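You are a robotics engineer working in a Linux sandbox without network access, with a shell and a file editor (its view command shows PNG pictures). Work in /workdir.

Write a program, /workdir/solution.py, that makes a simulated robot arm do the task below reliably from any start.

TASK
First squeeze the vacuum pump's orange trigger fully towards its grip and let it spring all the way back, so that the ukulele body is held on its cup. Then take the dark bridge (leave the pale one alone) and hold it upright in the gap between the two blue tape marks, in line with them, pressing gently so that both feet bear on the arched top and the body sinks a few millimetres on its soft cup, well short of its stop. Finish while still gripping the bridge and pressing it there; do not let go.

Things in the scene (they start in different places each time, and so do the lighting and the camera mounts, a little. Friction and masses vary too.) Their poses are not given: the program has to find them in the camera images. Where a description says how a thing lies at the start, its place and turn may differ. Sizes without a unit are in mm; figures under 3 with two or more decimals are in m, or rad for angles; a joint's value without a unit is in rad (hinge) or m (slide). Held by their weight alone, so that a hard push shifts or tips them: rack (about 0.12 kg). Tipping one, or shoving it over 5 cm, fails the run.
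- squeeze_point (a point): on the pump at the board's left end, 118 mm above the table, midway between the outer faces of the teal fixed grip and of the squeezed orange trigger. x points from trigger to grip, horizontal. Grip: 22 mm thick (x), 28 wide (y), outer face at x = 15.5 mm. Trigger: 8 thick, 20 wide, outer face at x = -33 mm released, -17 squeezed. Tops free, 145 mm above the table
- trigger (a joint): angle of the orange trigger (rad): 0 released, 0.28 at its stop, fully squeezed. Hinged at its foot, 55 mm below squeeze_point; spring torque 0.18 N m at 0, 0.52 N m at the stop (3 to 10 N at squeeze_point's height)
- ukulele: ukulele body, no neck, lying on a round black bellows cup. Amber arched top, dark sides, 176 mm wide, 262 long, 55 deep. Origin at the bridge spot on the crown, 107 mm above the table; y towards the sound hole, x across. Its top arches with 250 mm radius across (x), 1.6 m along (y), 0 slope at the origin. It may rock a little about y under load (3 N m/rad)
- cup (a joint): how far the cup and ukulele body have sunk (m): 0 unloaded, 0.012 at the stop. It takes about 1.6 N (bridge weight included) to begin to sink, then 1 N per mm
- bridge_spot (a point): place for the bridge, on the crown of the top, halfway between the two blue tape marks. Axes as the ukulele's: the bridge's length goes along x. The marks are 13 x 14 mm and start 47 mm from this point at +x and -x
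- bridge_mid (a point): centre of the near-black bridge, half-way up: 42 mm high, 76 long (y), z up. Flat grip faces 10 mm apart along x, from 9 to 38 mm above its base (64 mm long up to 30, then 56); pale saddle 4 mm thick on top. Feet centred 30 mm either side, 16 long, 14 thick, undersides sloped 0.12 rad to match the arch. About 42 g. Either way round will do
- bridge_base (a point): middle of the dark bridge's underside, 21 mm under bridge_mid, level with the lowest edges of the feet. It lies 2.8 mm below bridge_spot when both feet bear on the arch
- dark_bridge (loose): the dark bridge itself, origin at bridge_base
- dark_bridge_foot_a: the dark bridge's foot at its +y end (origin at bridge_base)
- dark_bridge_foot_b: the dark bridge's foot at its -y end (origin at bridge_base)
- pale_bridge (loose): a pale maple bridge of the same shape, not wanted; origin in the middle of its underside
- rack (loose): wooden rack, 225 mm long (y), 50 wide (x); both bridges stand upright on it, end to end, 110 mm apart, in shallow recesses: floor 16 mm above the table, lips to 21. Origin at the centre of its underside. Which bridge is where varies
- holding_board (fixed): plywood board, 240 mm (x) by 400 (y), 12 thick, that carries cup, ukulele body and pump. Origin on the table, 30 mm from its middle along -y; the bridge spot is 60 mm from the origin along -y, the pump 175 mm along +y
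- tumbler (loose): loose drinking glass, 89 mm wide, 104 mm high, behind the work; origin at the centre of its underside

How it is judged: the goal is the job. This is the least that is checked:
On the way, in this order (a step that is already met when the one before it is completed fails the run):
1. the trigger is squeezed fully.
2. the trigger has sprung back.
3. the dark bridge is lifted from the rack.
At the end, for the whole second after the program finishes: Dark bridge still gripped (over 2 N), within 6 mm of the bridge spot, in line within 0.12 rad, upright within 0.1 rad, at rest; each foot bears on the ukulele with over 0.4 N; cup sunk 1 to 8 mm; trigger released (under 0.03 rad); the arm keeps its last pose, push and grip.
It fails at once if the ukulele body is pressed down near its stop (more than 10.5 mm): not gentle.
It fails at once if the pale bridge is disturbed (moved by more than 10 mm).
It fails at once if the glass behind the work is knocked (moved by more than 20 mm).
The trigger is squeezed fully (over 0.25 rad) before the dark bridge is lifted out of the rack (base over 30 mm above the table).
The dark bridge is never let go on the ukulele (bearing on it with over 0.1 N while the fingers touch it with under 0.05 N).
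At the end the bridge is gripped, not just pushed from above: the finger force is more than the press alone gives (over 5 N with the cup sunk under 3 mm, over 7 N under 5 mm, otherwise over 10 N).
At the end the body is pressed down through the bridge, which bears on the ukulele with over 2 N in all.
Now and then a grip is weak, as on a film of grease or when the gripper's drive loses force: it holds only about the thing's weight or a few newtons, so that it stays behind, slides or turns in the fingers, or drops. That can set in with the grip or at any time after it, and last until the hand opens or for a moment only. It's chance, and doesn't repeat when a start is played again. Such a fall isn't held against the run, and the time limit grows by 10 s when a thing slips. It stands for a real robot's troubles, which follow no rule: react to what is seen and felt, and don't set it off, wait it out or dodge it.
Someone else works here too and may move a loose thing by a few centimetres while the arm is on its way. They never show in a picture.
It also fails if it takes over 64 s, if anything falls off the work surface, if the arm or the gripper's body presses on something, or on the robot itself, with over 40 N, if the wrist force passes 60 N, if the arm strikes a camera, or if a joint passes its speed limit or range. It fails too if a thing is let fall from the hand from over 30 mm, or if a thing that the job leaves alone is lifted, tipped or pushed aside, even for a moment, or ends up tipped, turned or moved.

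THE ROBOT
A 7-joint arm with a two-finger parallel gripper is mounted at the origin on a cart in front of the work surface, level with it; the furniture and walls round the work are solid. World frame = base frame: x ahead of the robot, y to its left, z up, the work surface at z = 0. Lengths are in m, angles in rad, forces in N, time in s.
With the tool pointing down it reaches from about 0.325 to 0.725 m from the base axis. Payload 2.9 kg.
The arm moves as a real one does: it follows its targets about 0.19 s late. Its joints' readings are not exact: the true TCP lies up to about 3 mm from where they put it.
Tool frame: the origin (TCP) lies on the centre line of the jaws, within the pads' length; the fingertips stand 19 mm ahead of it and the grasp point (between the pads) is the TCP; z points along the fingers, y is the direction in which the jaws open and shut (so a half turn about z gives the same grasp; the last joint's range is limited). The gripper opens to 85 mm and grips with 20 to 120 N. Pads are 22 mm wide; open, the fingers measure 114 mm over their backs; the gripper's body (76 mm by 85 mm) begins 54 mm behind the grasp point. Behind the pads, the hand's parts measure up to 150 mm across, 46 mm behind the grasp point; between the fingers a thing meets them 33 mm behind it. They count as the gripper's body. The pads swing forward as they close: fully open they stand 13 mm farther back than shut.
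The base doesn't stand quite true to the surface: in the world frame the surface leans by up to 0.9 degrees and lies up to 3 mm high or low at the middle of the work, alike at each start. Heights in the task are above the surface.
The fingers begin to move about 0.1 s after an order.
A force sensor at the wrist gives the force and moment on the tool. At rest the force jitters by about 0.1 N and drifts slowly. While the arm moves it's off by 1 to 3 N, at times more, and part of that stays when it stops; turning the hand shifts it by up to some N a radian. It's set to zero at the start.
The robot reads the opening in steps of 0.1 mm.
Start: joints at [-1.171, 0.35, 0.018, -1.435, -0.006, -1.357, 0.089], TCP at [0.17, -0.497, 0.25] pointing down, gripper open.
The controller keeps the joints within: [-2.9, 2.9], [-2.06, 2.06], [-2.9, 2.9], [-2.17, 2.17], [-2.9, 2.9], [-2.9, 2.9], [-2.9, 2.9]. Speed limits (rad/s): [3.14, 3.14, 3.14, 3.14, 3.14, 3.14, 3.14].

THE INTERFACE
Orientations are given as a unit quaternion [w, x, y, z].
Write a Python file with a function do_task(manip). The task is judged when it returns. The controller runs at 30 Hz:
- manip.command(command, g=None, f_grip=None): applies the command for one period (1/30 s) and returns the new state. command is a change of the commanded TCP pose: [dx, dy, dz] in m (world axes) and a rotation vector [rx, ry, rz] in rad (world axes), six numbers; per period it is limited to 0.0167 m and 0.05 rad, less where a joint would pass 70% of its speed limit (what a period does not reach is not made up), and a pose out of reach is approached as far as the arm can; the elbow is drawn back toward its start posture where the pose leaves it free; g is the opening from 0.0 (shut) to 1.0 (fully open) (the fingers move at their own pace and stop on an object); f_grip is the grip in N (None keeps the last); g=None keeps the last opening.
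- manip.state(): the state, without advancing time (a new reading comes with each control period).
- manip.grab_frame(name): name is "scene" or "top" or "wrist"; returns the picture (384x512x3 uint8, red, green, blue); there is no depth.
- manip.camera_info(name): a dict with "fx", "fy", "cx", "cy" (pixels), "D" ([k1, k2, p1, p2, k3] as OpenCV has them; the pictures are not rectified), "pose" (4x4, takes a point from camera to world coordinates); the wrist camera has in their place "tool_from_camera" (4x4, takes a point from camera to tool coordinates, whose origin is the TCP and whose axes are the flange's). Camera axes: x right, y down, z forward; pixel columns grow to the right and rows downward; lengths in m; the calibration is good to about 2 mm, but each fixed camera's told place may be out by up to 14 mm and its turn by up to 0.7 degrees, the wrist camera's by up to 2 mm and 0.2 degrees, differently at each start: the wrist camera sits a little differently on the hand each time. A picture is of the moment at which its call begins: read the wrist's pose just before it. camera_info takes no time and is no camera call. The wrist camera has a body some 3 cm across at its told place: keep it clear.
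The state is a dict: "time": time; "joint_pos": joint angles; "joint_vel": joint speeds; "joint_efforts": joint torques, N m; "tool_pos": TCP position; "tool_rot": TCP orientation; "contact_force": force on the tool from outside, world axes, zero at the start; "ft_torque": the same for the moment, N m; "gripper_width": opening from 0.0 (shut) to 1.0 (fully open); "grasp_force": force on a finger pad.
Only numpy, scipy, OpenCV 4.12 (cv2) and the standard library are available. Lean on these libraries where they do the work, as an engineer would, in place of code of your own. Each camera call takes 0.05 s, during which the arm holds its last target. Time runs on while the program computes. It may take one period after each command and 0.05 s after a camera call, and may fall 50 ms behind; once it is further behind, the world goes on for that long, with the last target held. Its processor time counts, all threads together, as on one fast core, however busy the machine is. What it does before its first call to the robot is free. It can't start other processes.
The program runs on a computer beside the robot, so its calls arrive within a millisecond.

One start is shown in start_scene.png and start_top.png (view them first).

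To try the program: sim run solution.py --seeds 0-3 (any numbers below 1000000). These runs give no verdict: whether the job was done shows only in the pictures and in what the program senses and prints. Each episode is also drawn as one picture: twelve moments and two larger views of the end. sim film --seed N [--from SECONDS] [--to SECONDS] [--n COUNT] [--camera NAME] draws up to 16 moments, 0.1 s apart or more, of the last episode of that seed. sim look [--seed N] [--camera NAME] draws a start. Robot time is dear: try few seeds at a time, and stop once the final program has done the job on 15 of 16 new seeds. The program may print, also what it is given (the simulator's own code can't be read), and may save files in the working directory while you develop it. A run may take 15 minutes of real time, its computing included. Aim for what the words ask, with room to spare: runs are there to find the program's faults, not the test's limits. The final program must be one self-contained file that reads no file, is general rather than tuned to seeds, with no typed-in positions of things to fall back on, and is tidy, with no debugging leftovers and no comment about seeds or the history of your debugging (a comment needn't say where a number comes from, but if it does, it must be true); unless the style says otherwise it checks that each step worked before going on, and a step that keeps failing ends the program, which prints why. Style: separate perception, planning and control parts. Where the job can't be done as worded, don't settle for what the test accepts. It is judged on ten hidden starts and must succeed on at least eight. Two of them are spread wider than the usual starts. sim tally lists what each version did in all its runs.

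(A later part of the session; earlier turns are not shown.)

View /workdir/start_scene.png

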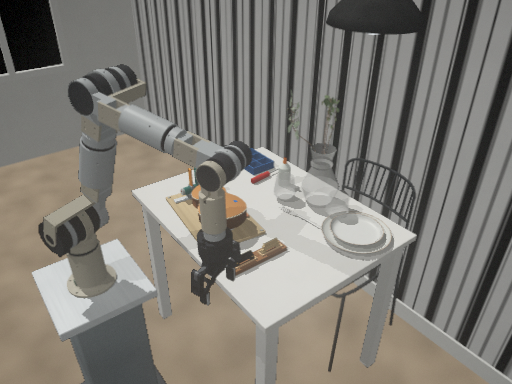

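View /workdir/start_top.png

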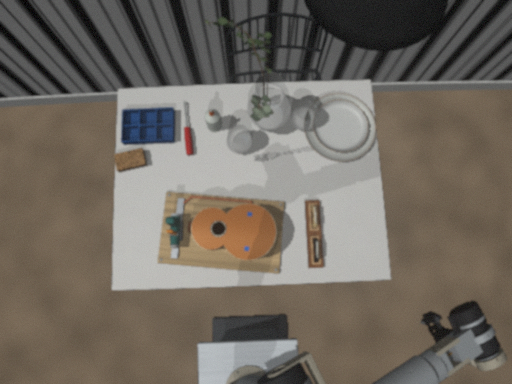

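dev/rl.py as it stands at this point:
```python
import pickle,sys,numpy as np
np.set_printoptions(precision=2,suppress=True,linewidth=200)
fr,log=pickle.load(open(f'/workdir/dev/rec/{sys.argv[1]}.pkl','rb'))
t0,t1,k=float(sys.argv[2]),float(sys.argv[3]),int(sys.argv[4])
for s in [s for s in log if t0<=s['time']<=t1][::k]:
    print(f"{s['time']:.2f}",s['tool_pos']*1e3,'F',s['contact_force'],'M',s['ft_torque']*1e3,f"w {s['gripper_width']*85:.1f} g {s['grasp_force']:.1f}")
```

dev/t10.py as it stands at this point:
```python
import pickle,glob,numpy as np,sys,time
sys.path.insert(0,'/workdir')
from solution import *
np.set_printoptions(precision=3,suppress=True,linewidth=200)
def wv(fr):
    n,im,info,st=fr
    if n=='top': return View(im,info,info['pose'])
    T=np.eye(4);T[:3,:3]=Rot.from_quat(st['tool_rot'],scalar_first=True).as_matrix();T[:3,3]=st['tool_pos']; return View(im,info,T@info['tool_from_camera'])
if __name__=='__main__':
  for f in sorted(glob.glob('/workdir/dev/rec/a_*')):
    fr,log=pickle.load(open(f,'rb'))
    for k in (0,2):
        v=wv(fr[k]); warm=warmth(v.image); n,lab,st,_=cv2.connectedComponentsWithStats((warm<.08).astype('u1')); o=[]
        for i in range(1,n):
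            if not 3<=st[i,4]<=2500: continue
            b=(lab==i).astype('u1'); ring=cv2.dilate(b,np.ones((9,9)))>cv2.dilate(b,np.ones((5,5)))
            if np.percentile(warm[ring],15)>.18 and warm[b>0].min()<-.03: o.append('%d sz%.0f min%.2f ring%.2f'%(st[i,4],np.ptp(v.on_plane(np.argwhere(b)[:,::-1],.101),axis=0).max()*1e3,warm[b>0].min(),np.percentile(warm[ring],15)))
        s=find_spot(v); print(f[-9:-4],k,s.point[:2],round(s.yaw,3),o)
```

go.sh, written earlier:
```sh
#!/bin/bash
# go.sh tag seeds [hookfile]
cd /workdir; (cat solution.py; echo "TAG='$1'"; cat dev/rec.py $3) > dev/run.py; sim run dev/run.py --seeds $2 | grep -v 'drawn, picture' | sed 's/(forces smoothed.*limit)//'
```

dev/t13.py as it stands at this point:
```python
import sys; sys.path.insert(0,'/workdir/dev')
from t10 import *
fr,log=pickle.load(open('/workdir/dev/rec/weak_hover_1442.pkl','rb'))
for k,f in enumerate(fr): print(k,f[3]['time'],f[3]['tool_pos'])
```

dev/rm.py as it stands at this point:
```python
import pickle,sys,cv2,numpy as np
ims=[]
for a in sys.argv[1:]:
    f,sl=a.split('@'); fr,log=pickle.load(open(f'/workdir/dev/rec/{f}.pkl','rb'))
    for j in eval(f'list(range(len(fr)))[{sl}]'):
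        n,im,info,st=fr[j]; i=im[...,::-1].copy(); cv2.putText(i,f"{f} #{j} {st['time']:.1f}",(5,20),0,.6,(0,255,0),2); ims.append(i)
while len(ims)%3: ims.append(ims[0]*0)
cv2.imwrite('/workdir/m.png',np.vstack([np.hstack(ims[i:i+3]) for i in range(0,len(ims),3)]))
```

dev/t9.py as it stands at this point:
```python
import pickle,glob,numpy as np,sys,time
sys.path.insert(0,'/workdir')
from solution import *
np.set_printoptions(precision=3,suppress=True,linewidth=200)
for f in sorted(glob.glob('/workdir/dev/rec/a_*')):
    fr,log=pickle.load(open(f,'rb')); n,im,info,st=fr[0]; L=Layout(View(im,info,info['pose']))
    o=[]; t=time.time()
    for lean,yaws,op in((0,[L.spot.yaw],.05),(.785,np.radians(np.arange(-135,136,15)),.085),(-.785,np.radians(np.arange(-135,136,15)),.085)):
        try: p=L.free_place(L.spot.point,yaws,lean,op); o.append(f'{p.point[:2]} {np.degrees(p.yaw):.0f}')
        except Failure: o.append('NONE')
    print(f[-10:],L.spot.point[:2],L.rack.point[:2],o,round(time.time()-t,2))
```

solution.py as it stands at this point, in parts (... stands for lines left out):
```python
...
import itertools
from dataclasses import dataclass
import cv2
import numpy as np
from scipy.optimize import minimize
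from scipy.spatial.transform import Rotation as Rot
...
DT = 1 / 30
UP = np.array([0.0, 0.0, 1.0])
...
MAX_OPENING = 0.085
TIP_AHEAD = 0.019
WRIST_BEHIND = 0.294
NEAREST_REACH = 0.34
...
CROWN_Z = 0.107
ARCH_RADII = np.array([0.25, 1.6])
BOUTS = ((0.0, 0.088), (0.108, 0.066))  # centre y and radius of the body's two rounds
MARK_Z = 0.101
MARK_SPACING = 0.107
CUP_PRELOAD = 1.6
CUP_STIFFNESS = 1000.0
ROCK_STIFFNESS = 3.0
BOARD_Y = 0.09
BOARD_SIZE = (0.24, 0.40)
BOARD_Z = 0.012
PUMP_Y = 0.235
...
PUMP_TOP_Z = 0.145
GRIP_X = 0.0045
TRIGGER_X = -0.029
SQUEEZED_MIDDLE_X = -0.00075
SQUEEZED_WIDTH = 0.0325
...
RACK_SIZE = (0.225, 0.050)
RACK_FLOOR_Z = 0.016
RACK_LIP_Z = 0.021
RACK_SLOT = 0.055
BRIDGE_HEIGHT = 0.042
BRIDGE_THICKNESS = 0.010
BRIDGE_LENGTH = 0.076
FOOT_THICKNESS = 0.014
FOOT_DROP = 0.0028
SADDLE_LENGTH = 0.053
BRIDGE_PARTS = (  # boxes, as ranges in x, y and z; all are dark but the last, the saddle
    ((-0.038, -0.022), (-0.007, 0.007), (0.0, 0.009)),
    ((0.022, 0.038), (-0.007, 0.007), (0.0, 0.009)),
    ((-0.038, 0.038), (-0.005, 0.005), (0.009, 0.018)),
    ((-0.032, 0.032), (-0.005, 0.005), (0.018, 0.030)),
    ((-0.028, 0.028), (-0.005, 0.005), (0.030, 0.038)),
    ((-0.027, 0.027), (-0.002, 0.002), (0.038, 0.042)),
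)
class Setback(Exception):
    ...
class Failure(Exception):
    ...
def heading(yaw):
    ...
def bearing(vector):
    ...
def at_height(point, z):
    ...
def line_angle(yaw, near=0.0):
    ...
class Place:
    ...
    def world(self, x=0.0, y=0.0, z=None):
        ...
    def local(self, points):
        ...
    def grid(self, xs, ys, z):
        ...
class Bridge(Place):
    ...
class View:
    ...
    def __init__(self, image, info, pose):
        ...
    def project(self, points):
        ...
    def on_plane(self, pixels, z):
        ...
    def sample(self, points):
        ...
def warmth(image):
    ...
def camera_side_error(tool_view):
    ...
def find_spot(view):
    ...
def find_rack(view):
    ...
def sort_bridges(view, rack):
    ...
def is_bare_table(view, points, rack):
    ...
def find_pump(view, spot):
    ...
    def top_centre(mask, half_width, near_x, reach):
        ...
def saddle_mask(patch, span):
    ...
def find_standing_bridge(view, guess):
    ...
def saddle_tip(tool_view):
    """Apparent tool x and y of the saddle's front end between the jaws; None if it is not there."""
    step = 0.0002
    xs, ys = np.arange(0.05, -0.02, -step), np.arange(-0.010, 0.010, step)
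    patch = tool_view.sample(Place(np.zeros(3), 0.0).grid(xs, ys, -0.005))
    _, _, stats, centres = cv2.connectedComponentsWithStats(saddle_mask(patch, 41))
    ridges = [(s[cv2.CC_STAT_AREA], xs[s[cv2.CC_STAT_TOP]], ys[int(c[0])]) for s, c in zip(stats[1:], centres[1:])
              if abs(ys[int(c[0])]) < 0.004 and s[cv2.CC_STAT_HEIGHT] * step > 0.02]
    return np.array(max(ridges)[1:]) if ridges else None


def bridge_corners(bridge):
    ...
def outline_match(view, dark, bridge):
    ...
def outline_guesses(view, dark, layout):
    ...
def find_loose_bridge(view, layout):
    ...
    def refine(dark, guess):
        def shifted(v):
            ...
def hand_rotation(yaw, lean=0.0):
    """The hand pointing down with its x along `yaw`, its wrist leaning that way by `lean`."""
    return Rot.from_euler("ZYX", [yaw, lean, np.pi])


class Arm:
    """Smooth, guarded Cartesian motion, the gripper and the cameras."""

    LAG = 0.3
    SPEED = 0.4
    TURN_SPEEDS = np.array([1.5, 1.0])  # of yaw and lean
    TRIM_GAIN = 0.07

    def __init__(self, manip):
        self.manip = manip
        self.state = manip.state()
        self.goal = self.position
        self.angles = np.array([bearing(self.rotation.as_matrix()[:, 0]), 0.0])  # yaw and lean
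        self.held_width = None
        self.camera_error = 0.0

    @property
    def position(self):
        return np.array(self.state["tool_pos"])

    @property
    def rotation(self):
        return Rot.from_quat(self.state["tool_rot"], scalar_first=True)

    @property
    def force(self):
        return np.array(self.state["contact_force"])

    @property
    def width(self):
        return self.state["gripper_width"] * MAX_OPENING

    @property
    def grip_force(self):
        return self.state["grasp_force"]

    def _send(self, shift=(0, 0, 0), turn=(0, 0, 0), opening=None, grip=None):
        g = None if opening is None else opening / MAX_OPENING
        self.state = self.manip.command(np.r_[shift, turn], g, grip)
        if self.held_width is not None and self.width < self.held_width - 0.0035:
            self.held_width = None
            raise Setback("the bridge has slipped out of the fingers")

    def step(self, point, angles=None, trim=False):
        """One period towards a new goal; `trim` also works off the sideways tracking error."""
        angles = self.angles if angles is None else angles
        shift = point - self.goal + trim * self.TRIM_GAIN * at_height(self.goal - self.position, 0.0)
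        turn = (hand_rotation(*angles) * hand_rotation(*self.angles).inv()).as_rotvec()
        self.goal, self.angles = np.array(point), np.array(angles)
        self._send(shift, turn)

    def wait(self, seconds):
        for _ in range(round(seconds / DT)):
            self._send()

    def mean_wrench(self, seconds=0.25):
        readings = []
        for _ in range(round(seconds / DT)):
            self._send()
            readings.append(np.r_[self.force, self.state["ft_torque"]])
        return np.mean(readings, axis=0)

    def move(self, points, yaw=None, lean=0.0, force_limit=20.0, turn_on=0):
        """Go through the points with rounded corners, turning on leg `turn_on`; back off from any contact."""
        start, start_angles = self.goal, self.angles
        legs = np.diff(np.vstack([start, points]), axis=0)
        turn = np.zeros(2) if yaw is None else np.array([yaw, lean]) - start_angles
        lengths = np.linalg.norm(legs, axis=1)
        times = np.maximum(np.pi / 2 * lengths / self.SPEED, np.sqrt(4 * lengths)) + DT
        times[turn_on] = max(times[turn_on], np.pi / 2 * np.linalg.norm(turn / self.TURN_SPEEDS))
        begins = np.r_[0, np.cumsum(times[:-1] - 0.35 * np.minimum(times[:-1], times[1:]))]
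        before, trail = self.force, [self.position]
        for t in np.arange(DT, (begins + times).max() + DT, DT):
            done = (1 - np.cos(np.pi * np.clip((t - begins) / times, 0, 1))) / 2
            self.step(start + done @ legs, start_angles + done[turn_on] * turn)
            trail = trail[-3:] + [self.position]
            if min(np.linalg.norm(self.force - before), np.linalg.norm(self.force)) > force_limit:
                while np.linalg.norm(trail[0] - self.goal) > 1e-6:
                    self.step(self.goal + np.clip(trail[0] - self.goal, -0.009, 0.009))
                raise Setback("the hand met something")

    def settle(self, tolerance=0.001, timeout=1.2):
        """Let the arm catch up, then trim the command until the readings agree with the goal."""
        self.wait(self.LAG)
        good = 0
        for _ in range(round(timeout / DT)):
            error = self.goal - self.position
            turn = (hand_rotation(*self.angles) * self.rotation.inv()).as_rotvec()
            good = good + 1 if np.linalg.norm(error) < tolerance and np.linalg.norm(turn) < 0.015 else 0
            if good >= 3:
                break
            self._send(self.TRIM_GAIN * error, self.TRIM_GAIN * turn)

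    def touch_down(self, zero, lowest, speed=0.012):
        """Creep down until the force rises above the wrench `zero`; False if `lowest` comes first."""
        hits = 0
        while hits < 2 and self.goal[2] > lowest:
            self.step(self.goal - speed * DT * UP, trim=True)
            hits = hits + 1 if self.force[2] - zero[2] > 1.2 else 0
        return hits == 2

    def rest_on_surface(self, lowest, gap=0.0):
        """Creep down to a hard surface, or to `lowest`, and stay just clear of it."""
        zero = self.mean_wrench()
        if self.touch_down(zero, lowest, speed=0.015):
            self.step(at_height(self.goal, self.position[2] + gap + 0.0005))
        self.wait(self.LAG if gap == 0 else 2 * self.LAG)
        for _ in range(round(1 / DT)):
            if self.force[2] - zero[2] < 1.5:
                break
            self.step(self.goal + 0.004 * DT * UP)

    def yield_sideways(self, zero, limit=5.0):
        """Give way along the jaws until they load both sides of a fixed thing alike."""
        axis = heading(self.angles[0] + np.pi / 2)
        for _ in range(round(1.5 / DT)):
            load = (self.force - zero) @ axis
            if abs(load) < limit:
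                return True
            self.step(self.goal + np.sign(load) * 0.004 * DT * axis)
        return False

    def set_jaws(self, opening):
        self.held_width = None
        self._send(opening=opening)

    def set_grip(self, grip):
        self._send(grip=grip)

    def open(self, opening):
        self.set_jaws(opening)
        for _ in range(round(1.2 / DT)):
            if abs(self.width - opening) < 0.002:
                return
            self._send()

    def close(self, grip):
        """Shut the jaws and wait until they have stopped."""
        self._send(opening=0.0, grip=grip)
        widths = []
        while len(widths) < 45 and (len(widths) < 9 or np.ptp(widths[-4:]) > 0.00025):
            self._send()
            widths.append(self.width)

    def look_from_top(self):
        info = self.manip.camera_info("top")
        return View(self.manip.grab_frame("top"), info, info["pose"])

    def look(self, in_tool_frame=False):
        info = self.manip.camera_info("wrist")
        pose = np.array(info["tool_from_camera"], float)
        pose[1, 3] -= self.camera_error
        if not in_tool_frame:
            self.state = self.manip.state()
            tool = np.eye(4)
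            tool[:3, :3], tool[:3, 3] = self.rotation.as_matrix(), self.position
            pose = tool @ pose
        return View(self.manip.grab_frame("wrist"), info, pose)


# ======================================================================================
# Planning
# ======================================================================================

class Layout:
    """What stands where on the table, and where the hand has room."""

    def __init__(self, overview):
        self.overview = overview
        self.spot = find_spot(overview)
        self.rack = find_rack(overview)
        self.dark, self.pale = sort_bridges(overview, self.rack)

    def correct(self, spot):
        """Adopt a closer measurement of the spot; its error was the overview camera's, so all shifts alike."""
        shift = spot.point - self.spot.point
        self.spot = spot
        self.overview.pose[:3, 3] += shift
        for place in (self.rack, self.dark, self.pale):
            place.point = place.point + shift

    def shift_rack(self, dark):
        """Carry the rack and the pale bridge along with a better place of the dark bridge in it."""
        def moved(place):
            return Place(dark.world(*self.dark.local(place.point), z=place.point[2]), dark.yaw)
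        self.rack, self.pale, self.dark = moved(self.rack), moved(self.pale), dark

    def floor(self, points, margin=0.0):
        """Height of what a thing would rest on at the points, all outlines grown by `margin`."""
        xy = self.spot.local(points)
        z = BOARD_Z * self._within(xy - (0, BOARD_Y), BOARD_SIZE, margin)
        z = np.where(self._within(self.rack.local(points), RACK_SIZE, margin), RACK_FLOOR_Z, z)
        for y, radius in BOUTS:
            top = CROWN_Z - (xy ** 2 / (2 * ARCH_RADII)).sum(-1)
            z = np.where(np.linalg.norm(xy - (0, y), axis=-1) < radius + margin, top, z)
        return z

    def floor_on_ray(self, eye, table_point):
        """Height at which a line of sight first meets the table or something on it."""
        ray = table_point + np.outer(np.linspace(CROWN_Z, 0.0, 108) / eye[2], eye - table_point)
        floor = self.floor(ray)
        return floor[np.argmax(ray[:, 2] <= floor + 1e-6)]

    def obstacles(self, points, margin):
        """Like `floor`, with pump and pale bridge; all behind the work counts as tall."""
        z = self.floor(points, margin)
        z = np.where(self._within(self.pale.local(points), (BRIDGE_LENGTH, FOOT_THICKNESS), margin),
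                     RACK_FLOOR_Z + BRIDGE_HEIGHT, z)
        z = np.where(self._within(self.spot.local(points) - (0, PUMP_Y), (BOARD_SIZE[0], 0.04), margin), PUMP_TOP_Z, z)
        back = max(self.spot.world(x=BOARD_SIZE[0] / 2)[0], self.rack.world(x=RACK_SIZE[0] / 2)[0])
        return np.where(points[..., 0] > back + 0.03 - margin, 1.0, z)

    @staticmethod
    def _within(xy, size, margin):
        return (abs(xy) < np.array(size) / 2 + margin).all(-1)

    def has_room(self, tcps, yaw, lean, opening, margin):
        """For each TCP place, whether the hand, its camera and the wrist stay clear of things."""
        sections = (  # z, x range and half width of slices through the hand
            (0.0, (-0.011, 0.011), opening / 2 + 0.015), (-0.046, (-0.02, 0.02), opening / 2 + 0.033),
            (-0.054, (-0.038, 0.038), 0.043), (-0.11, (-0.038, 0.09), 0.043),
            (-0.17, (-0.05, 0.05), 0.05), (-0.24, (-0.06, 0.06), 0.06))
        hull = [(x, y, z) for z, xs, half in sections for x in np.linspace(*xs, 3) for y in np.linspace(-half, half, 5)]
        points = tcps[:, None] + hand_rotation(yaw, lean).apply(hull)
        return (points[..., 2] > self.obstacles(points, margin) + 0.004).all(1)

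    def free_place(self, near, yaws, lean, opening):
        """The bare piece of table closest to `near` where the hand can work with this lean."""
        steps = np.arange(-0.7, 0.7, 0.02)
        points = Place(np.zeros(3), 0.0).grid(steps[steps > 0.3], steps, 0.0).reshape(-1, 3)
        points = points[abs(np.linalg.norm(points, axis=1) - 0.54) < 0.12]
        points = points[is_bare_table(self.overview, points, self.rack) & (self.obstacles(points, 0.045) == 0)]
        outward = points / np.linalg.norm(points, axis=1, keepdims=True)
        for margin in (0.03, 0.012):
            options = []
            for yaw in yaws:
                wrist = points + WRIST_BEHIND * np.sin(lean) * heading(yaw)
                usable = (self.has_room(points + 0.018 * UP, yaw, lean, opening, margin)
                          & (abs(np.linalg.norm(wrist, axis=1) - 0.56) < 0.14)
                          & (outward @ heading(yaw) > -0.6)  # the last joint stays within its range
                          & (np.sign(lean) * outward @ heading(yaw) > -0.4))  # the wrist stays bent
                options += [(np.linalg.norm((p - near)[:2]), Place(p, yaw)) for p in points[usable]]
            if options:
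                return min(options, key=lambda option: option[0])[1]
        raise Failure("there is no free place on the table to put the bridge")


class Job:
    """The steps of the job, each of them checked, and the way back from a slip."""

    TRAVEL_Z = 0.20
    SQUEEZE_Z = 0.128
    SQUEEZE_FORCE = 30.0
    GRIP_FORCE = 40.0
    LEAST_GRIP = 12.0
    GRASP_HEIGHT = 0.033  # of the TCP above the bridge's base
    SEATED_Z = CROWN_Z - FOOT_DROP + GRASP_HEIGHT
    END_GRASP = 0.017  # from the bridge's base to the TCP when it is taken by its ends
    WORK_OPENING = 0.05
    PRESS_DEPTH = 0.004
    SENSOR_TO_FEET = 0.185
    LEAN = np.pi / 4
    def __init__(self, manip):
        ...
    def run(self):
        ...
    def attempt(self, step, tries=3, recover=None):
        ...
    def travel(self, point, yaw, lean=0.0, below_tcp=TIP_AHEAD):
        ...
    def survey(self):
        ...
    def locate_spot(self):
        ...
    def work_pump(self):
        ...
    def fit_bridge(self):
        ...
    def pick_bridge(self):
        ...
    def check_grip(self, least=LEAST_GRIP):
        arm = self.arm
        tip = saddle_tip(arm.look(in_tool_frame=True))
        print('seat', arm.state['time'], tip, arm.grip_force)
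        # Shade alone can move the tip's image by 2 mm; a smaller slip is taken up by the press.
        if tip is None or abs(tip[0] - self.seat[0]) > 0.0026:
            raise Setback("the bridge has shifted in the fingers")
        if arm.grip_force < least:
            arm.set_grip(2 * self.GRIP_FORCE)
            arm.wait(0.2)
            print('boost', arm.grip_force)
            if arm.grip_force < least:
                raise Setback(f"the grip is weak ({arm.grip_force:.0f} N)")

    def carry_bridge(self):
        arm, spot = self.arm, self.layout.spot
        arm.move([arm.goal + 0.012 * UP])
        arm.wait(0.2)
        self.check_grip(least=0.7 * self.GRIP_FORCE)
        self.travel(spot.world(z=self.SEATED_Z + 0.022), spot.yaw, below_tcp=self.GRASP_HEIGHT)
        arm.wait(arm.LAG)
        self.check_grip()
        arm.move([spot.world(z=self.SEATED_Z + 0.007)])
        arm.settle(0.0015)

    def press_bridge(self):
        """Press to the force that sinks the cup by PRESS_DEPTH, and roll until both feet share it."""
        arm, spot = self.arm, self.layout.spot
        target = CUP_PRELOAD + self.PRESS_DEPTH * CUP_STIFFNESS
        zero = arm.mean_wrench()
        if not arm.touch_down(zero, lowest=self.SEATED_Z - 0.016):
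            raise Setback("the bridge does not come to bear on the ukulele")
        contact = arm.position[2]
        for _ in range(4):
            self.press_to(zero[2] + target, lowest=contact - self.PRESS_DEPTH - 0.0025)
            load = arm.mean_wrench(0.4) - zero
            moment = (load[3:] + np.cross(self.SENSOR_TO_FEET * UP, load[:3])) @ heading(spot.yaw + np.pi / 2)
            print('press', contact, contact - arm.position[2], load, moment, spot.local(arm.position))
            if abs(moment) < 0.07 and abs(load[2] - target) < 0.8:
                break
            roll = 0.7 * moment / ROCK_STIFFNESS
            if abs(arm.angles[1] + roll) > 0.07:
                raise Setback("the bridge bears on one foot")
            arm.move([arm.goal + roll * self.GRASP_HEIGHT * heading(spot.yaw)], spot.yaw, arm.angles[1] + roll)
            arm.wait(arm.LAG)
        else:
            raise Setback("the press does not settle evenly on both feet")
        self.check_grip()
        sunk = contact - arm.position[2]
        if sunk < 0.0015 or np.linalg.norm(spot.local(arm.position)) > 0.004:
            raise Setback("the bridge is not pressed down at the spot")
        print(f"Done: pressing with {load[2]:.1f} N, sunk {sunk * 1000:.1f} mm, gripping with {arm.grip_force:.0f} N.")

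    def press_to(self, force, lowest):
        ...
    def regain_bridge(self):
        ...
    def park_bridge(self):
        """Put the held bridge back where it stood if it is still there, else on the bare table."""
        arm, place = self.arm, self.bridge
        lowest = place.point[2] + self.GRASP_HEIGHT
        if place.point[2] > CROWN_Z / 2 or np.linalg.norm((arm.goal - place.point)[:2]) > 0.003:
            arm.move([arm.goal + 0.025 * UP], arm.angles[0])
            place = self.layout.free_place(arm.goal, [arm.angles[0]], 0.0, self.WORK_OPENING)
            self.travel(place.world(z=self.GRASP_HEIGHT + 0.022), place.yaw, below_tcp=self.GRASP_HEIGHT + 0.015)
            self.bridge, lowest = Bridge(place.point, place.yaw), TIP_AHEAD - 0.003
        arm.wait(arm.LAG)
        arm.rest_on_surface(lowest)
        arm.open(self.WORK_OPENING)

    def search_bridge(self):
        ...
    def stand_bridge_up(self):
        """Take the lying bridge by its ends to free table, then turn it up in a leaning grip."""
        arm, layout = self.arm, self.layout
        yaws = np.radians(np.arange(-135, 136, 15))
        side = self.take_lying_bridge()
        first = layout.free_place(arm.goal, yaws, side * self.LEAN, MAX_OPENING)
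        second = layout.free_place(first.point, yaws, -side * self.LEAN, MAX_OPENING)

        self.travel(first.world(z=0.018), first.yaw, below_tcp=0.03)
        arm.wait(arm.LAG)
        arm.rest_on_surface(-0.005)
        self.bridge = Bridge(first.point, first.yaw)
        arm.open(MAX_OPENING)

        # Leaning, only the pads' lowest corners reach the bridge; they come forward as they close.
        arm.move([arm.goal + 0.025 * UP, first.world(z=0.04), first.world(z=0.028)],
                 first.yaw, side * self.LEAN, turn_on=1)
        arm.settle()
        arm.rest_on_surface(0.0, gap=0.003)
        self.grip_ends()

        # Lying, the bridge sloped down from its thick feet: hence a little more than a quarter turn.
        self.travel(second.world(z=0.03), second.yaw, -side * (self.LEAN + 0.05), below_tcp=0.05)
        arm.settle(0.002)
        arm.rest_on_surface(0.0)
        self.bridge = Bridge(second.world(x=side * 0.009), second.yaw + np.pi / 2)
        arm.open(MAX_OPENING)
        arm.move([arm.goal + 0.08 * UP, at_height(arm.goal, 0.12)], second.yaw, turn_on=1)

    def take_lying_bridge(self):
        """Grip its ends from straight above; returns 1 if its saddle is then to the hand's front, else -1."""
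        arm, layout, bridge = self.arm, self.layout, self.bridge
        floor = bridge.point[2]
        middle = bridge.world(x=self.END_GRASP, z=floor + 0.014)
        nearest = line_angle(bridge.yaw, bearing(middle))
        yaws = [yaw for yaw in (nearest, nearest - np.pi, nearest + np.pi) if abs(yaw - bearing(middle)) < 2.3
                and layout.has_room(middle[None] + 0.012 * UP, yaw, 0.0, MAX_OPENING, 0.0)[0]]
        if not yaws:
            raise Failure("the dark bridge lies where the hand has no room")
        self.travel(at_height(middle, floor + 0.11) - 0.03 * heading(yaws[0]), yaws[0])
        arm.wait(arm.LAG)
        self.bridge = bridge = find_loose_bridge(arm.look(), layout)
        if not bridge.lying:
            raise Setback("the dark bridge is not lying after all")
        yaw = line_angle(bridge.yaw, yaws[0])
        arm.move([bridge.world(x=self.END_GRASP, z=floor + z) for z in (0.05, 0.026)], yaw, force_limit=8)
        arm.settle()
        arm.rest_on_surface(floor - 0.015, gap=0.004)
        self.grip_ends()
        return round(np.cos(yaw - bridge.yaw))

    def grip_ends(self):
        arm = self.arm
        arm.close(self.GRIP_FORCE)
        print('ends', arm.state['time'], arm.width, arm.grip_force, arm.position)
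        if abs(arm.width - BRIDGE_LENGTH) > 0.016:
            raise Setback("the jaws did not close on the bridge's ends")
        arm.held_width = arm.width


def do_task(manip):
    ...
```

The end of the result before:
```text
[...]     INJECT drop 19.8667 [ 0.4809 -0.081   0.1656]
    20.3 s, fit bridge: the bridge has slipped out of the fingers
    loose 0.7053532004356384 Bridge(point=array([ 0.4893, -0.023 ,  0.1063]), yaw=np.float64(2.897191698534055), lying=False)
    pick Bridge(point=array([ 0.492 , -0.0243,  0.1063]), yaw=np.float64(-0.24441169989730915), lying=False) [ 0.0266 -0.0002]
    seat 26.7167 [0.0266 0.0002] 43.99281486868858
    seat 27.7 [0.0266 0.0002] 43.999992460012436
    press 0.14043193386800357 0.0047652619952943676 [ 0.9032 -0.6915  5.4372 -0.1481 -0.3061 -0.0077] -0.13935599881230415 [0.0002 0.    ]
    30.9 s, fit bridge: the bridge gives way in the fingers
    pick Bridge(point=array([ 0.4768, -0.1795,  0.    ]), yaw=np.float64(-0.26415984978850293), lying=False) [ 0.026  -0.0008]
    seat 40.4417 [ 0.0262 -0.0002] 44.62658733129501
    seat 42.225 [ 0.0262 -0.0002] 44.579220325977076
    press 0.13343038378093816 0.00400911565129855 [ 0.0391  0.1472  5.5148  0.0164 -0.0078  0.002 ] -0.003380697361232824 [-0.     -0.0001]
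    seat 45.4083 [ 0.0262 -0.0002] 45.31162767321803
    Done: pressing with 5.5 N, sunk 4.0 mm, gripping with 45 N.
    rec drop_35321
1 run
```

```bash
cd /workdir; python3 - <<'E'
s=open('solution.py').read()
def rep(a,b):
    global s
    assert s.count(a)==1,(s.count(a),a); s=s.replace(a,b)
rep("GRASP_HEIGHT = 0.033","GRASP_HEIGHT = 0.036")
rep("grid(xs, ys, -0.005))","grid(xs, ys, -0.003))")
rep("lowest=self.SEATED_Z - 0.016):","lowest=CROWN_Z + TIP_AHEAD):")
rep("""            arm.move([arm.goal + roll * self.GRASP""","""            contact -= abs(roll) * BRIDGE_LENGTH / 2  # the low foot touched early
            arm.move([arm.goal + roll * self.GRASP""")
open('solution.py','w').write(s)
E
t(){ (cat dev/h_multi.py; echo "MODE='$1'; DIST=${3:-0}") > dev/h.py; dev/go.sh $1 $2-$2 dev/h.py; }
t tilt 10 0.05; t drop 12 0.001; t drop 13 0.12; t drop 14 0.1
cat > dev/h.py <<'E'
_c=Layout.correct
def _corr(s,spot):
    _c(s,spot)
    for p in (s.rack,s.dark,s.pale): p.point=p.point+[-.035,.03,0]; p.yaw+=.25
Layout.correct=_corr
E
dev/go.sh mv 15-15 dev/h.py
```

```text
seed 10: ran (35.77 s)
  peaks : {'wrist_N': 10.58, 'joint_speed': 0.35}
  printed:
    pump 0.03112001017462213 0.031725702576112416 30.800331830978394 True
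    pick Bridge(point=array([ 0.474 , -0.3375,  0.016 ]), yaw=np.float64(-0.34886823217883567), lying=False) [0.0268 0.0002]
    seat 16.4667 [ 0.0272 -0.0004] 7.077205719015183
    boost 7.076620925035968
    16.8 s, fit bridge: the grip is weak (7 N)
    pick Bridge(point=array([ 0.4739, -0.3373,  0.016 ]), yaw=np.float64(-0.3503900144567176), lying=False) [0.0278 0.    ]
    seat 23.0167 [ 0.0278 -0.0002] 44.39918189600576
    seat 25.3333 [ 0.0278 -0.0002] 44.397923519136384
    INJECT tilt 26.8833 [0.5615 0.019  0.1424]
    press 0.13723117778693425 0.004937300535908212 [ 0.1952 -0.076   5.5528 -0.0782 -0.1734  0.0009] -0.1471598180803081 [0.0008 0.0001]
    press 0.13592636073328884 0.003731507712803922 [ 1.0976 -0.0291  5.7595 -0.0362 -0.29   -0.0032] -0.09130161850582671 [-0.0004  0.0003]
    press 0.1351168197158705 0.003308455701146601 [-0.7099  0.6216  6.1858  0.17    0.1521  0.0001] 0.031121877768293296 [-0.0013  0.0002]
    seat 34.4167 [ 0.0278 -0.0002] 45.21504281263333
    Done: pressing with 6.2 N, sunk 3.3 mm, gripping with 45 N.
    rec tilt_98070
1 run
seed 12: ran (36.73 s, 0.05 s of it while the program computed)
  peaks : {'wrist_N': 9.84, 'joint_speed': 0.35}
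  printed:
    pump 0.030950848585203035 0.03135245901639344 30.575175192207098 True
    pick Bridge(point=array([ 0.6106, -0.1851,  0.016 ]), yaw=np.float64(0.1241485681726493), lying=False) [ 0.027  -0.0002]
    INJECT drop 15.7333 [ 0.6094 -0.1845  0.0561]
    seat 15.9 [0.0302 0.    ] 0.0
    15.9 s, fit bridge: the bridge has shifted in the fingers
    pick Bridge(point=array([ 0.6078, -0.1841,  0.016 ]), yaw=np.float64(0.12213766258986158), lying=False) [ 0.0292 -0.0016]
    seat 23.0167 [0.0306 0.0006] 0.8831016859039664
    23.0 s, fit bridge: the bridge has shifted in the fingers
    pick Bridge(point=array([ 0.6096, -0.1833,  0.016 ]), yaw=np.float64(0.11895524697863236), lying=False) [ 0.0274 -0.0002]
    seat 30.2167 [ 0.0272 -0.0002] 44.52646180834563
    seat 32.0667 [0.0274 0.    ] 44.54456441122602
    press 0.136442024037571 0.0037861970921347077 [-0.0507  0.3229  5.58    0.0492  0.0585 -0.0115] 0.04644761581863005 [ 0.0001 -0.0001]
    seat 35.3833 [0.0272 0.    ] 45.25896332015691
    Done: pressing with 5.6 N, sunk 3.8 mm, gripping with 45 N.
    rec drop_69869
1 run
seed 13: ran (30.21 s, 0.16 s of it while the program computed)
  peaks : {'wrist_N': 8.14, 'joint_speed': 0.42}
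  printed:
    pump 0.031054675037299542 0.031725702576112416 29.772026888094842 True
    pick Bridge(point=array([ 0.6267, -0.2454,  0.016 ]), yaw=np.float64(0.28997527551245117), lying=False) [ 0.0278 -0.0004]
    seat 17.5 [ 0.028  -0.0002] 6.410567499697208
    boost 6.408564113080502
    17.8 s, fit bridge: the grip is weak (6 N)
    pick Bridge(point=array([ 0.6254, -0.2447,  0.016 ]), yaw=np.float64(0.291085215487517), lying=False) [0.0274 0.    ]
    seat 25.2083 [ 0.0282 -0.0004] 44.3474544439232
    INJECT drop 26.4583 [ 0.5993 -0.1172  0.1664]
    26.9 s, fit bridge: the bridge has slipped out of the fingers
    loose 0.8022936582565308 Bridge(point=array([ 0.5439, -0.0357,  0.    ]), yaw=np.float64(7.411480009438653), lying=True)
    Stopped: the dark bridge lies where the hand has no room.
    rec drop_4667
1 run
seed 14: ran (23.69 s, 0.28 s of it while the program computed)
  peaks : {'wrist_N': 9.48, 'joint_speed': 0.33}
  printed:
    pump 0.029167621425333533 0.03160128805620609 32.779568899422884 True
    pick Bridge(point=array([ 0.3935, -0.1926,  0.016 ]), yaw=np.float64(-0.5493501377971362), lying=False) [ 0.0278 -0.0006]
    seat 17.1333 [0.0278 0.    ] 43.56369003653526
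    INJECT drop 18.2833 [ 0.4565 -0.1017  0.1673]
    18.7 s, fit bridge: the bridge has slipped out of the fingers
    loose 0.581332266330719 Bridge(point=array([ 0.5211, -0.0591,  0.    ]), yaw=np.float64(4.08154166386952), lying=True)
    loose 0.8319786787033081 Bridge(point=array([ 0.5241, -0.0521,  0.012 ]), yaw=np.float64(3.698436838891146), lying=True)
    Stopped: the dark bridge lies where the hand has no room.
    rec drop_55374
1 run
seed 15: ran (22.52 s)
  peaks : {'wrist_N': 9.59, 'joint_speed': 0.38}
  printed:
    pump 0.03131793330379227 0.03185011709601873 29.309370685368776 True
    pick Bridge(point=array([ 0.3971, -0.2533,  0.016 ]), yaw=np.float64(0.03752624966486051), lying=False) [0.0266 0.    ]
    seat 16.1667 [ 0.027  -0.0002] 44.25315633416176
    seat 18.0833 [ 0.0274 -0.0002] 44.231611490249634
    press 0.1367542657940843 0.0038278364676334053 [-0.0226 -0.3102  5.571  -0.0226  0.0468 -0.0182] 0.050117321555576445 [ 0.0001 -0.0005]
    seat 21.1667 [ 0.0272 -0.0002] 44.978047013282776
    Done: pressing with 5.6 N, sunk 3.8 mm, gripping with 45 N.
    rec mv_48486
1 run
```

```bash
cd /workdir; python3 dev/rm.py drop_4667@-1: drop_55374@-2: ; python3 dev/rl.py drop_69869 21.8 25 3
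```

View /workdir/m.png

```text
21.82 [ 606.41 -185.27   51.36] F [-0.13 -0.34  0.39] M [ -0.42 -13.19  -5.14] w 50.0 g 0.0
21.92 [ 606.21 -185.43   51.4 ] F [-0.09  0.07 -0.05] M [30.49 12.1  -3.88] w 50.0 g 0.0
22.07 [ 607.33 -185.4    52.18] F [ 0.08 -0.26  0.19] M [11.01 -2.64 -4.05] w 50.0 g 0.0
22.17 [ 607.88 -184.9    52.37] F [ 0.17 -0.1   0.24] M [12.53  3.34 -4.12] w 41.7 g 0.0
22.27 [ 608.15 -184.64   52.47] F [0.07 0.02 0.18] M [  9.22 -12.     2.22] w 26.9 g 0.0
22.37 [ 608.31 -184.49   52.5 ] F [-0.18 -0.01  0.11] M [-1.03 -4.79  2.63] w 11.9 g 0.0
22.47 [ 608.44 -184.44   52.62] F [-0.07 -0.24  0.78] M [-20.64  11.31   1.39] w 9.0 g 44.6
22.62 [ 608.5  -184.29   52.63] F [-0.07 -0.35  0.71] M [-31.97  20.51  -5.77] w 9.0 g 44.7
22.72 [ 608.09 -183.9    52.67] F [ 0.35 -0.36 -0.42] M [  8.99 -40.23  -2.02] w 9.8 g 2.9
22.82 [ 607.42 -183.94   53.88] F [ 0.33 -0.55 -0.33] M [-41.94 -33.29   5.3 ] w 10.0 g 1.3
22.92 [ 607.32 -184.08   57.48] F [ 0.09 -0.32  0.19] M [ 20.1  -16.    -6.91] w 10.0 g 1.0
23.02 [ 607.89 -184.09   60.83] F [ 0.2  -0.23  0.52] M [32.62 -4.97  1.01] w 10.0 g 0.9
23.17 [ 608.17 -184.17   63.19] F [-0.3  -0.3   0.06] M [27.99 -4.95 -1.36] w 10.0 g 1.2
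23.27 [ 608.27 -184.3    63.92] F [ 0.06 -0.13  0.22] M [23.43 11.86 -9.74] w 10.0 g 1.2
23.37 [ 608.37 -184.39   64.31] F [ 0.03 -0.27  0.11] M [17.38 14.29 13.9 ] w 10.0 g 1.2
23.47 [ 608.45 -184.34   64.51] F [-0.09 -0.35  0.02] M [ 6.73 -6.63 -9.15] w 10.0 g 1.2
23.57 [ 608.49 -184.33   64.64] F [ 0.09 -0.4   0.03] M [  5.89   2.1  -12.83] w 10.0 g 1.2
23.67 [ 608.53 -184.26   64.66] F [ 0.11 -0.28 -0.04] M [ 3.03 -9.36  2.23] w 10.0 g 1.2
23.77 [ 608.48 -184.44   64.68] F [ 0.13 -0.26 -0.01] M [25.39  2.44 -4.08] w 10.0 g 1.2
23.87 [ 608.48 -184.44   64.69] F [ 0.22 -0.15 -0.05] M [26.88 -9.01  2.93] w 10.0 g 1.2
23.97 [ 609.01 -184.56   64.68] F [-0.17 -0.22  0.07] M [10.27 26.61 -3.72] w 10.0 g 1.2
24.07 [ 610.26 -184.79   64.69] F [-0.03 -0.01 -0.02] M [18.91 22.07  1.25] w 10.0 g 1.2
24.17 [ 610.23 -184.72   63.69] F [ 0.09 -0.1   0.05] M [-15.71 -11.46  -0.63] w 10.0 g 1.3
24.27 [ 609.4  -184.44   62.13] F [-0.03 -0.53  0.7 ] M [-15.55 -12.76   6.38] w 10.0 g 1.4
24.37 [ 608.32 -184.1    59.31] F [ 0.29 -0.45  0.26] M [-8.07  5.64 -4.35] w 10.0 g 1.5
24.47 [ 607.49 -183.82   56.6 ] F [ 0.06 -0.64  0.47] M [-47.84 -20.22   3.31] w 10.0 g 1.3
24.57 [ 607.03 -183.71   54.5 ] F [ 0.21 -0.85  0.32] M [-103.15  -15.5    21.6 ] w 10.0 g 1.2
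24.67 [ 606.72 -183.73   53.46] F [ 0.24 -0.39  0.56] M [-47.63 -12.35  22.71] w 10.0 g 0.8
24.77 [ 606.41 -183.95   52.99] F [ 0.16 -0.06  0.57] M [17.06 -7.48 -8.2 ] w 10.0 g 0.7
24.87 [ 606.32 -184.05   52.83] F [-0.04 -0.04  0.54] M [33.83 12.82 -7.1 ] w 13.4 g 0.0
24.97 [ 606.19 -184.25   52.76] F [0.19 0.05 0.39] M [ 24.63   0.79 -12.24] w 28.1 g 0.0
```

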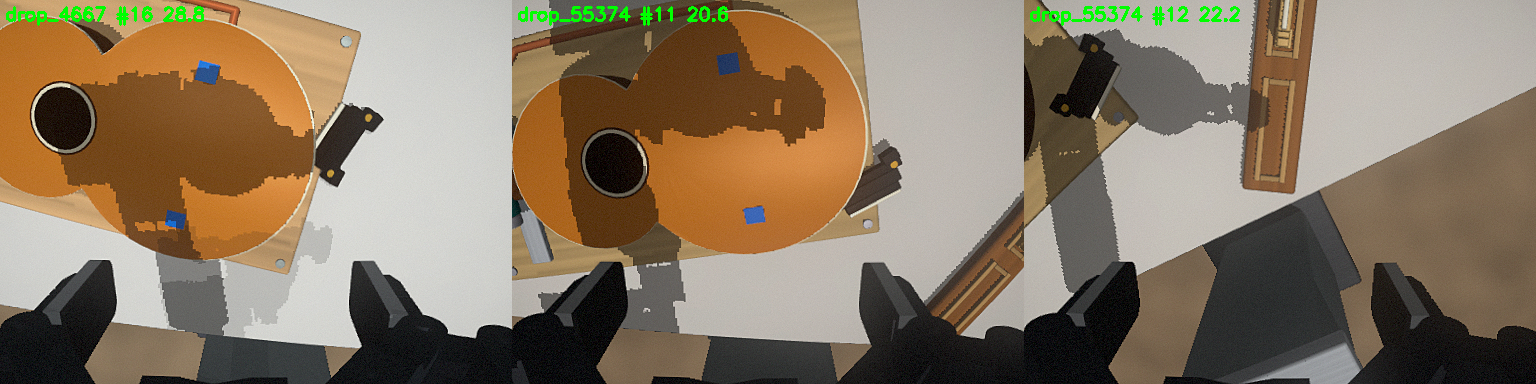

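```bash
cd /workdir; python3 - <<'E'
s=open('solution.py').read()
def rep(a,b):
    global s
    assert s.count(a)==1,(s.count(a),a); s=s.replace(a,b)
def between(a,b,new):
    global s
    i=s.index(a); j=s.index(b,i); s=s[:i]+new+s[j:]
between("        if arm.grip_force < least:","    def carry_bridge",'''        if arm.grip_force < least:
            raise Setback(f"the grip is weak ({arm.grip_force:.0f} N)")

''')
rep("""    def set_grip(self, grip):
        self._send(grip=grip)

""","")
between("    def free_place","class Job",'''    def can_work(self, tcps, yaw, lean, opening, margin):
        """For each TCP place, whether the hand has room and the arm a sound posture."""
        ahead = tcps @ heading(yaw) / np.linalg.norm(tcps[:, :2], axis=1)
        wrists = tcps + WRIST_BEHIND * np.sin(lean) * heading(yaw)
        return (self.has_room(tcps, yaw, lean, opening, margin)
                & (abs(np.linalg.norm(wrists[:, :2], axis=1) - 0.55) < (0.15 if lean else 0.19))
                & (ahead > -0.65)  # the last joint stays within its range
                & (np.sin(lean) * ahead > -0.3))  # the wrist stays bent

    def free_place(self, near, yaws, leans, opening):
        """The bare piece of table closest to `near` where the hand can work with each of the leans."""
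        steps = np.arange(-0.7, 0.7, 0.02)
        points = Place(np.zeros(3), 0.0).grid(steps[steps > 0.3], steps, 0.0).reshape(-1, 3)
        points = points[abs(np.linalg.norm(points, axis=1) - 0.54) < 0.12]
        points = points[is_bare_table(self.overview, points, self.rack) & (self.obstacles(points, 0.045) == 0)]
        for margin in (0.03, 0.012):
            options = []
            for yaw in yaws:
                usable = np.all([self.can_work(points + 0.018 * UP, yaw, lean, opening, margin) for lean in leans], 0)
                options += [(np.linalg.norm((p - near)[:2]), Place(p, yaw)) for p in points[usable]]
            if options:
                return min(options, key=lambda option: option[0])[1]
        raise Failure("there is no free place on the table to put the bridge")

    def end_grip(self, middle, yaw):
        """Yaw and least lean with which the hand can come down on a lying bridge."""
        nearest = line_angle(yaw, bearing(middle))
        for lean, turn in itertools.product((0.0, 0.3, -0.3, 0.6, -0.6), (0.0, np.pi, -np.pi)):
            way = middle - np.outer((0.01, 0.05, 0.1), hand_rotation(nearest + turn, lean).apply(UP))
            if (abs(nearest + turn - bearing(middle)) < np.pi
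                    and self.can_work(way, nearest + turn, lean, MAX_OPENING, 0.004).all()):
                return nearest + turn, lean
        raise Failure("the dark bridge lies where the hand has no room")


''')
rep("[arm.angles[0]], 0.0, self.WORK_OPENING","[arm.angles[0]], [0.0], self.WORK_OPENING")
rep("""        first = layout.free_place(arm.goal, yaws, side * self.LEAN, MAX_OPENING)
        second = layout.free_place(first.point, yaws, -side * self.LEAN, MAX_OPENING)
""","""        lean = arm.angles[1]
        first = layout.free_place(arm.goal, yaws, [lean, side * self.LEAN], MAX_OPENING)
        second = layout.free_place(first.point, yaws, [-side * self.LEAN], MAX_OPENING)
""")
rep("self.travel(first.world(z=0.018), first.yaw, below_tcp=0.03)","self.travel(first.world(z=0.022), first.yaw, lean, below_tcp=0.03)")
between("    def take_lying_bridge","    def grip_ends",'''    def take_lying_bridge(self):
        """Grip it by its ends; returns 1 if its saddle is then towards the hand's x, else -1."""
        arm, layout = self.arm, self.layout
        floor = self.bridge.point[2]
        middle = self.bridge.world(x=self.END_GRASP, z=floor + 0.014)
        yaw, lean = layout.end_grip(middle, self.bridge.yaw)
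        back = -hand_rotation(yaw, lean).apply(UP)
        self.travel(middle + 0.1 * back, yaw, lean)
        arm.wait(arm.LAG)
        self.bridge = bridge = find_loose_bridge(arm.look(), layout)
        if not bridge.lying:
            raise Setback("the dark bridge is not lying after all")
        yaw = line_angle(bridge.yaw, yaw)
        above = bridge.world(x=self.END_GRASP, z=floor + 0.028)
        arm.move([above + 0.025 * back, above], yaw, lean, force_limit=8)
        arm.settle()
        arm.rest_on_surface(floor - 0.012, gap=0.003)
        self.grip_ends()
        arm.move([arm.goal + 0.07 * back])
        return round(np.cos(yaw - bridge.yaw))

''')
rep("""        \"\"\"Look down on where the bridge was lost, then on where it came from and was going.\"\"\"""","""        \"\"\"Look down on where the bridge was lost, then on where it came from and where it was going.\"\"\"""")
open('solution.py','w').write(s)
E
cat > dev/t14.py <<'E'
import sys; sys.path.insert(0,'/workdir/dev')
from t10 import *
yaws=np.radians(np.arange(-135,136,15))
for f in ('drop_4667','drop_55374'):
    fr,log=pickle.load(open(f'/workdir/dev/rec/{f}.pkl','rb')); L=Layout(wv(fr[0])); L.correct(find_spot(wv(fr[2])))
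    b=find_loose_bridge(wv(fr[-1]),L)
    try:
        y,l=L.end_grip(b.world(x=.017,z=b.point[2]+.014),b.yaw); side=round(np.cos(y-b.yaw)); print(y,l,side)
        p=L.free_place(b.point,yaws,[l,side*.785],.085); print(p,L.free_place(p.point,yaws,[-side*.785],.085))
    except Failure as e: print(e)
for f in sorted(glob.glob('/workdir/dev/rec/a_*')):
    fr,log=pickle.load(open(f,'rb')); L=Layout(wv(fr[0])); L.correct(find_spot(wv(fr[2]))); o=[]
    for leans in ([0,.785],[0,-.785],[.6,-.785],[-.6,.785],[.3,-.785],[-.3,.785]):
        try: L.free_place(L.spot.point,yaws,leans,.085); o.append(1)
        except Failure: o.append(0)
    print(f[-9:],o,L.free_place(L.spot.point,[L.spot.yaw],[0],.05).point)
E
python3 dev/t14.py
```

```text
loose 0.8022936582565308 Bridge(point=array([ 0.544, -0.037,  0.   ]), yaw=np.float64(7.411480009438653), lying=True)
-2.0132979513307263 0.3 -1
Place(point=array([ 0.46, -0.08,  0.  ]), yaw=np.float64(2.0943951023931953)) Place(point=array([ 0.46, -0.08,  0.  ]), yaw=np.float64(-2.0943951023931953))
loose 0.8319786787033081 Bridge(point=array([ 0.524, -0.053,  0.012]), yaw=np.float64(3.698436838891147), lying=True)
the dark bridge lies where the hand has no room
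_1442.pkl [1, 1, 1, 1, 1, 1] [0.4  0.18 0.  ]
34411.pkl [1, 1, 1, 1, 1, 1] [ 0.52 -0.08  0.  ]
35321.pkl [1, 1, 1, 1, 1, 1] [ 0.48 -0.18  0.  ]
_4667.pkl [1, 1, 1, 1, 1, 1] [0.38 0.18 0.  ]
53709.pkl [1, 1, 1, 1, 1, 1] [ 0.42 -0.12  0.  ]
55374.pkl [1, 1, 1, 1, 1, 1] [ 0.56 -0.14  0.  ]
55516.pkl [1, 1, 1, 1, 1, 1] [ 0.5  -0.12  0.  ]
66722.pkl [1, 1, 1, 1, 1, 1] [ 0.48 -0.12  0.  ]
69869.pkl [1, 1, 1, 1, 1, 1] [0.4  0.14 0.  ]
_8305.pkl [1, 1, 1, 1, 1, 1] [ 0.44 -0.06  0.  ]
93087.pkl [1, 1, 1, 1, 1, 1] [ 0.52 -0.22  0.  ]
98070.pkl [1, 1, 1, 1, 1, 1] [ 0.56 -0.16  0.  ]
```

```bash
cd /workdir; t(){ (cat dev/h_multi.py; echo "MODE='$1'; DIST=${3:-0}") > dev/h.py; dev/go.sh $1 $2-$2 dev/h.py; }
t drop 13 0.12; t drop 5 0.02; t drop 8 0.13
```

```text
seed 13: ran (34.43 s, 0.51 s of it while the program computed)
  peaks : {'wrist_N': 8.14, 'joint_speed': 0.42}
  printed:
    pump 0.031054675037299542 0.031725702576112416 29.772026888094842 True
    pick Bridge(point=array([ 0.6267, -0.2454,  0.016 ]), yaw=np.float64(0.28997527551245117), lying=False) [ 0.0278 -0.0004]
    seat 17.5 [ 0.028  -0.0002] 44.0190052986145
    INJECT drop 18.75 [ 0.6012 -0.1188  0.1689]
    19.1 s, fit bridge: the bridge has slipped out of the fingers
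    loose 0.558208703994751 Bridge(point=array([ 0.5573, -0.0156,  0.012 ]), yaw=np.float64(7.5585944700720615), lying=True)
    loose 0.691226065158844 Bridge(point=array([ 0.5311, -0.0271,  0.1029]), yaw=np.float64(0.47827778072735105), lying=False)
    24.6 s, fit bridge: the dark bridge is not seen standing
    loose 0.6672613620758057 Bridge(point=array([ 0.5164, -0.2781,  0.016 ]), yaw=np.float64(-2.93074309604965), lying=False)
    28.2 s, fit bridge: the dark bridge is not seen standing
    loose 0.3204948902130127 Bridge(point=array([ 0.5052, -0.286 ,  0.016 ]), yaw=np.float64(2.3307921363002184), lying=True)
    loose 0.5544164180755615 Bridge(point=array([ 0.5309, -0.2533,  0.016 ]), yaw=np.float64(-2.861565768453458), lying=False)
    loose 0.4727909564971924 Bridge(point=array([0.5461, 0.1722, 0.1045]), yaw=np.float64(7.9015196928860725), lying=True)
    Stopped: the dark bridge is nowhere to be seen.
    rec drop_4667
1 run
seed 5: ran (59.59 s, 0.59 s of it while the program computed)
  peaks : {'wrist_N': 11.92, 'joint_speed': 0.64}
  printed:
    pump 0.0305563387567645 0.031228044496487122 29.19371735304594 True
    pick Bridge(point=array([ 0.5085, -0.2818,  0.016 ]), yaw=np.float64(-0.13403371064155278), lying=False) [ 0.0268 -0.0008]
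    seat 17.1 [ 0.027  -0.0004] 44.65308441478555
    INJECT drop 17.9833 [ 0.5146 -0.2586  0.162 ]
    18.4 s, fit bridge: the bridge has slipped out of the fingers
    loose 0.8487260937690735 Bridge(point=array([ 0.5213, -0.1659,  0.    ]), yaw=np.float64(1.6407695205661041), lying=True)
    loose 0.8811565637588501 Bridge(point=array([ 0.5179, -0.1675,  0.    ]), yaw=np.float64(1.6178706385517685), lying=True)
    ends 27.6083 0.0745242974238876 49.25761704565957 [ 0.5169 -0.1498  0.0094]
    ends 38.975 0.07415105386416862 49.92418383539189 [ 0.5197 -0.1603  0.0138]
    pick Bridge(point=array([ 0.522 , -0.1531,  0.    ]), yaw=np.float64(-6.537152928531853e-06), lying=False) [0.0272 0.0004]
    seat 53.2083 [ 0.0286 -0.0002] 44.293576412783295
    seat 55.025 [ 0.0286 -0.0002] 44.282870292663574
    press 0.13518939033298985 0.003867248304458726 [ 0.1407  0.3272  5.7734  0.0488  0.0181 -0.0102] 0.04247466637566301 [ 0. -0.]
    seat 58.175 [ 0.0286 -0.0002] 45.033308408919765
    Done: pressing with 5.8 N, sunk 3.9 mm, gripping with 45 N.
    rec drop_66722
1 run
seed 8: ran (44.36 s, 0.17 s of it while the program computed)
  peaks : {'wrist_N': 11.5, 'joint_speed': 0.32}
  printed:
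    pump 0.031345449005463655 0.03147687353629977 32.80410036910325 True
    pick Bridge(point=array([ 0.4611, -0.2613,  0.016 ]), yaw=np.float64(0.3223859438446339), lying=False) [ 0.0268 -0.0002]
    seat 15.8333 [ 0.027  -0.0004] 44.455162938684225
    INJECT drop 17.05 [ 0.5224 -0.1384  0.1679]
    17.4 s, fit bridge: the bridge has slipped out of the fingers
    loose 0.7232252359390259 Bridge(point=array([ 0.5481, -0.0636,  0.1041]), yaw=np.float64(-2.907230233304513), lying=False)
    pick Bridge(point=array([ 0.5481, -0.0631,  0.1041]), yaw=np.float64(0.2581069711338213), lying=False) [ 0.0238 -0.0002]
    seat 23.675 [0.0242 0.0002] 44.155960232019424
    seat 24.7583 [0.0242 0.0002] 44.11646693944931
    press 0.14628503938248075 0.006358352689851743 [-2.0878  0.2857  5.2912 -0.0008  0.6445 -0.0213] 0.26374636334924745 [-0.0005  0.0001]
    press 0.1439464882941174 0.006030787005925714 [ 0.1503  0.2316  5.6411 -0.0032  0.132   0.0002] 0.16548176343116777 [ 0.0006 -0.0007]
    29.0 s, fit bridge: the bridge bears on one foot
    pick Bridge(point=array([ 0.4201, -0.1193,  0.    ]), yaw=np.float64(0.19569454036655798), lying=False) [ 0.0262 -0.0002]
    seat 38.3417 [0.0264 0.    ] 44.10766929388046
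    seat 40.125 [0.0266 0.    ] 44.08104792237282
    press 0.1387262575893504 0.0037708054320261253 [-0.2405  0.5485  5.6012  0.1198  0.036   0.0084] -0.011724418789644073 [ 0.     -0.0002]
    seat 43.0083 [0.0266 0.    ] 44.75312277674675
    Done: pressing with 5.6 N, sunk 3.8 mm, gripping with 45 N.
    rec drop_53709
1 run
```

```bash
cd /workdir; python3 dev/rm.py drop_4667@11:17
```

View /workdir/m.png

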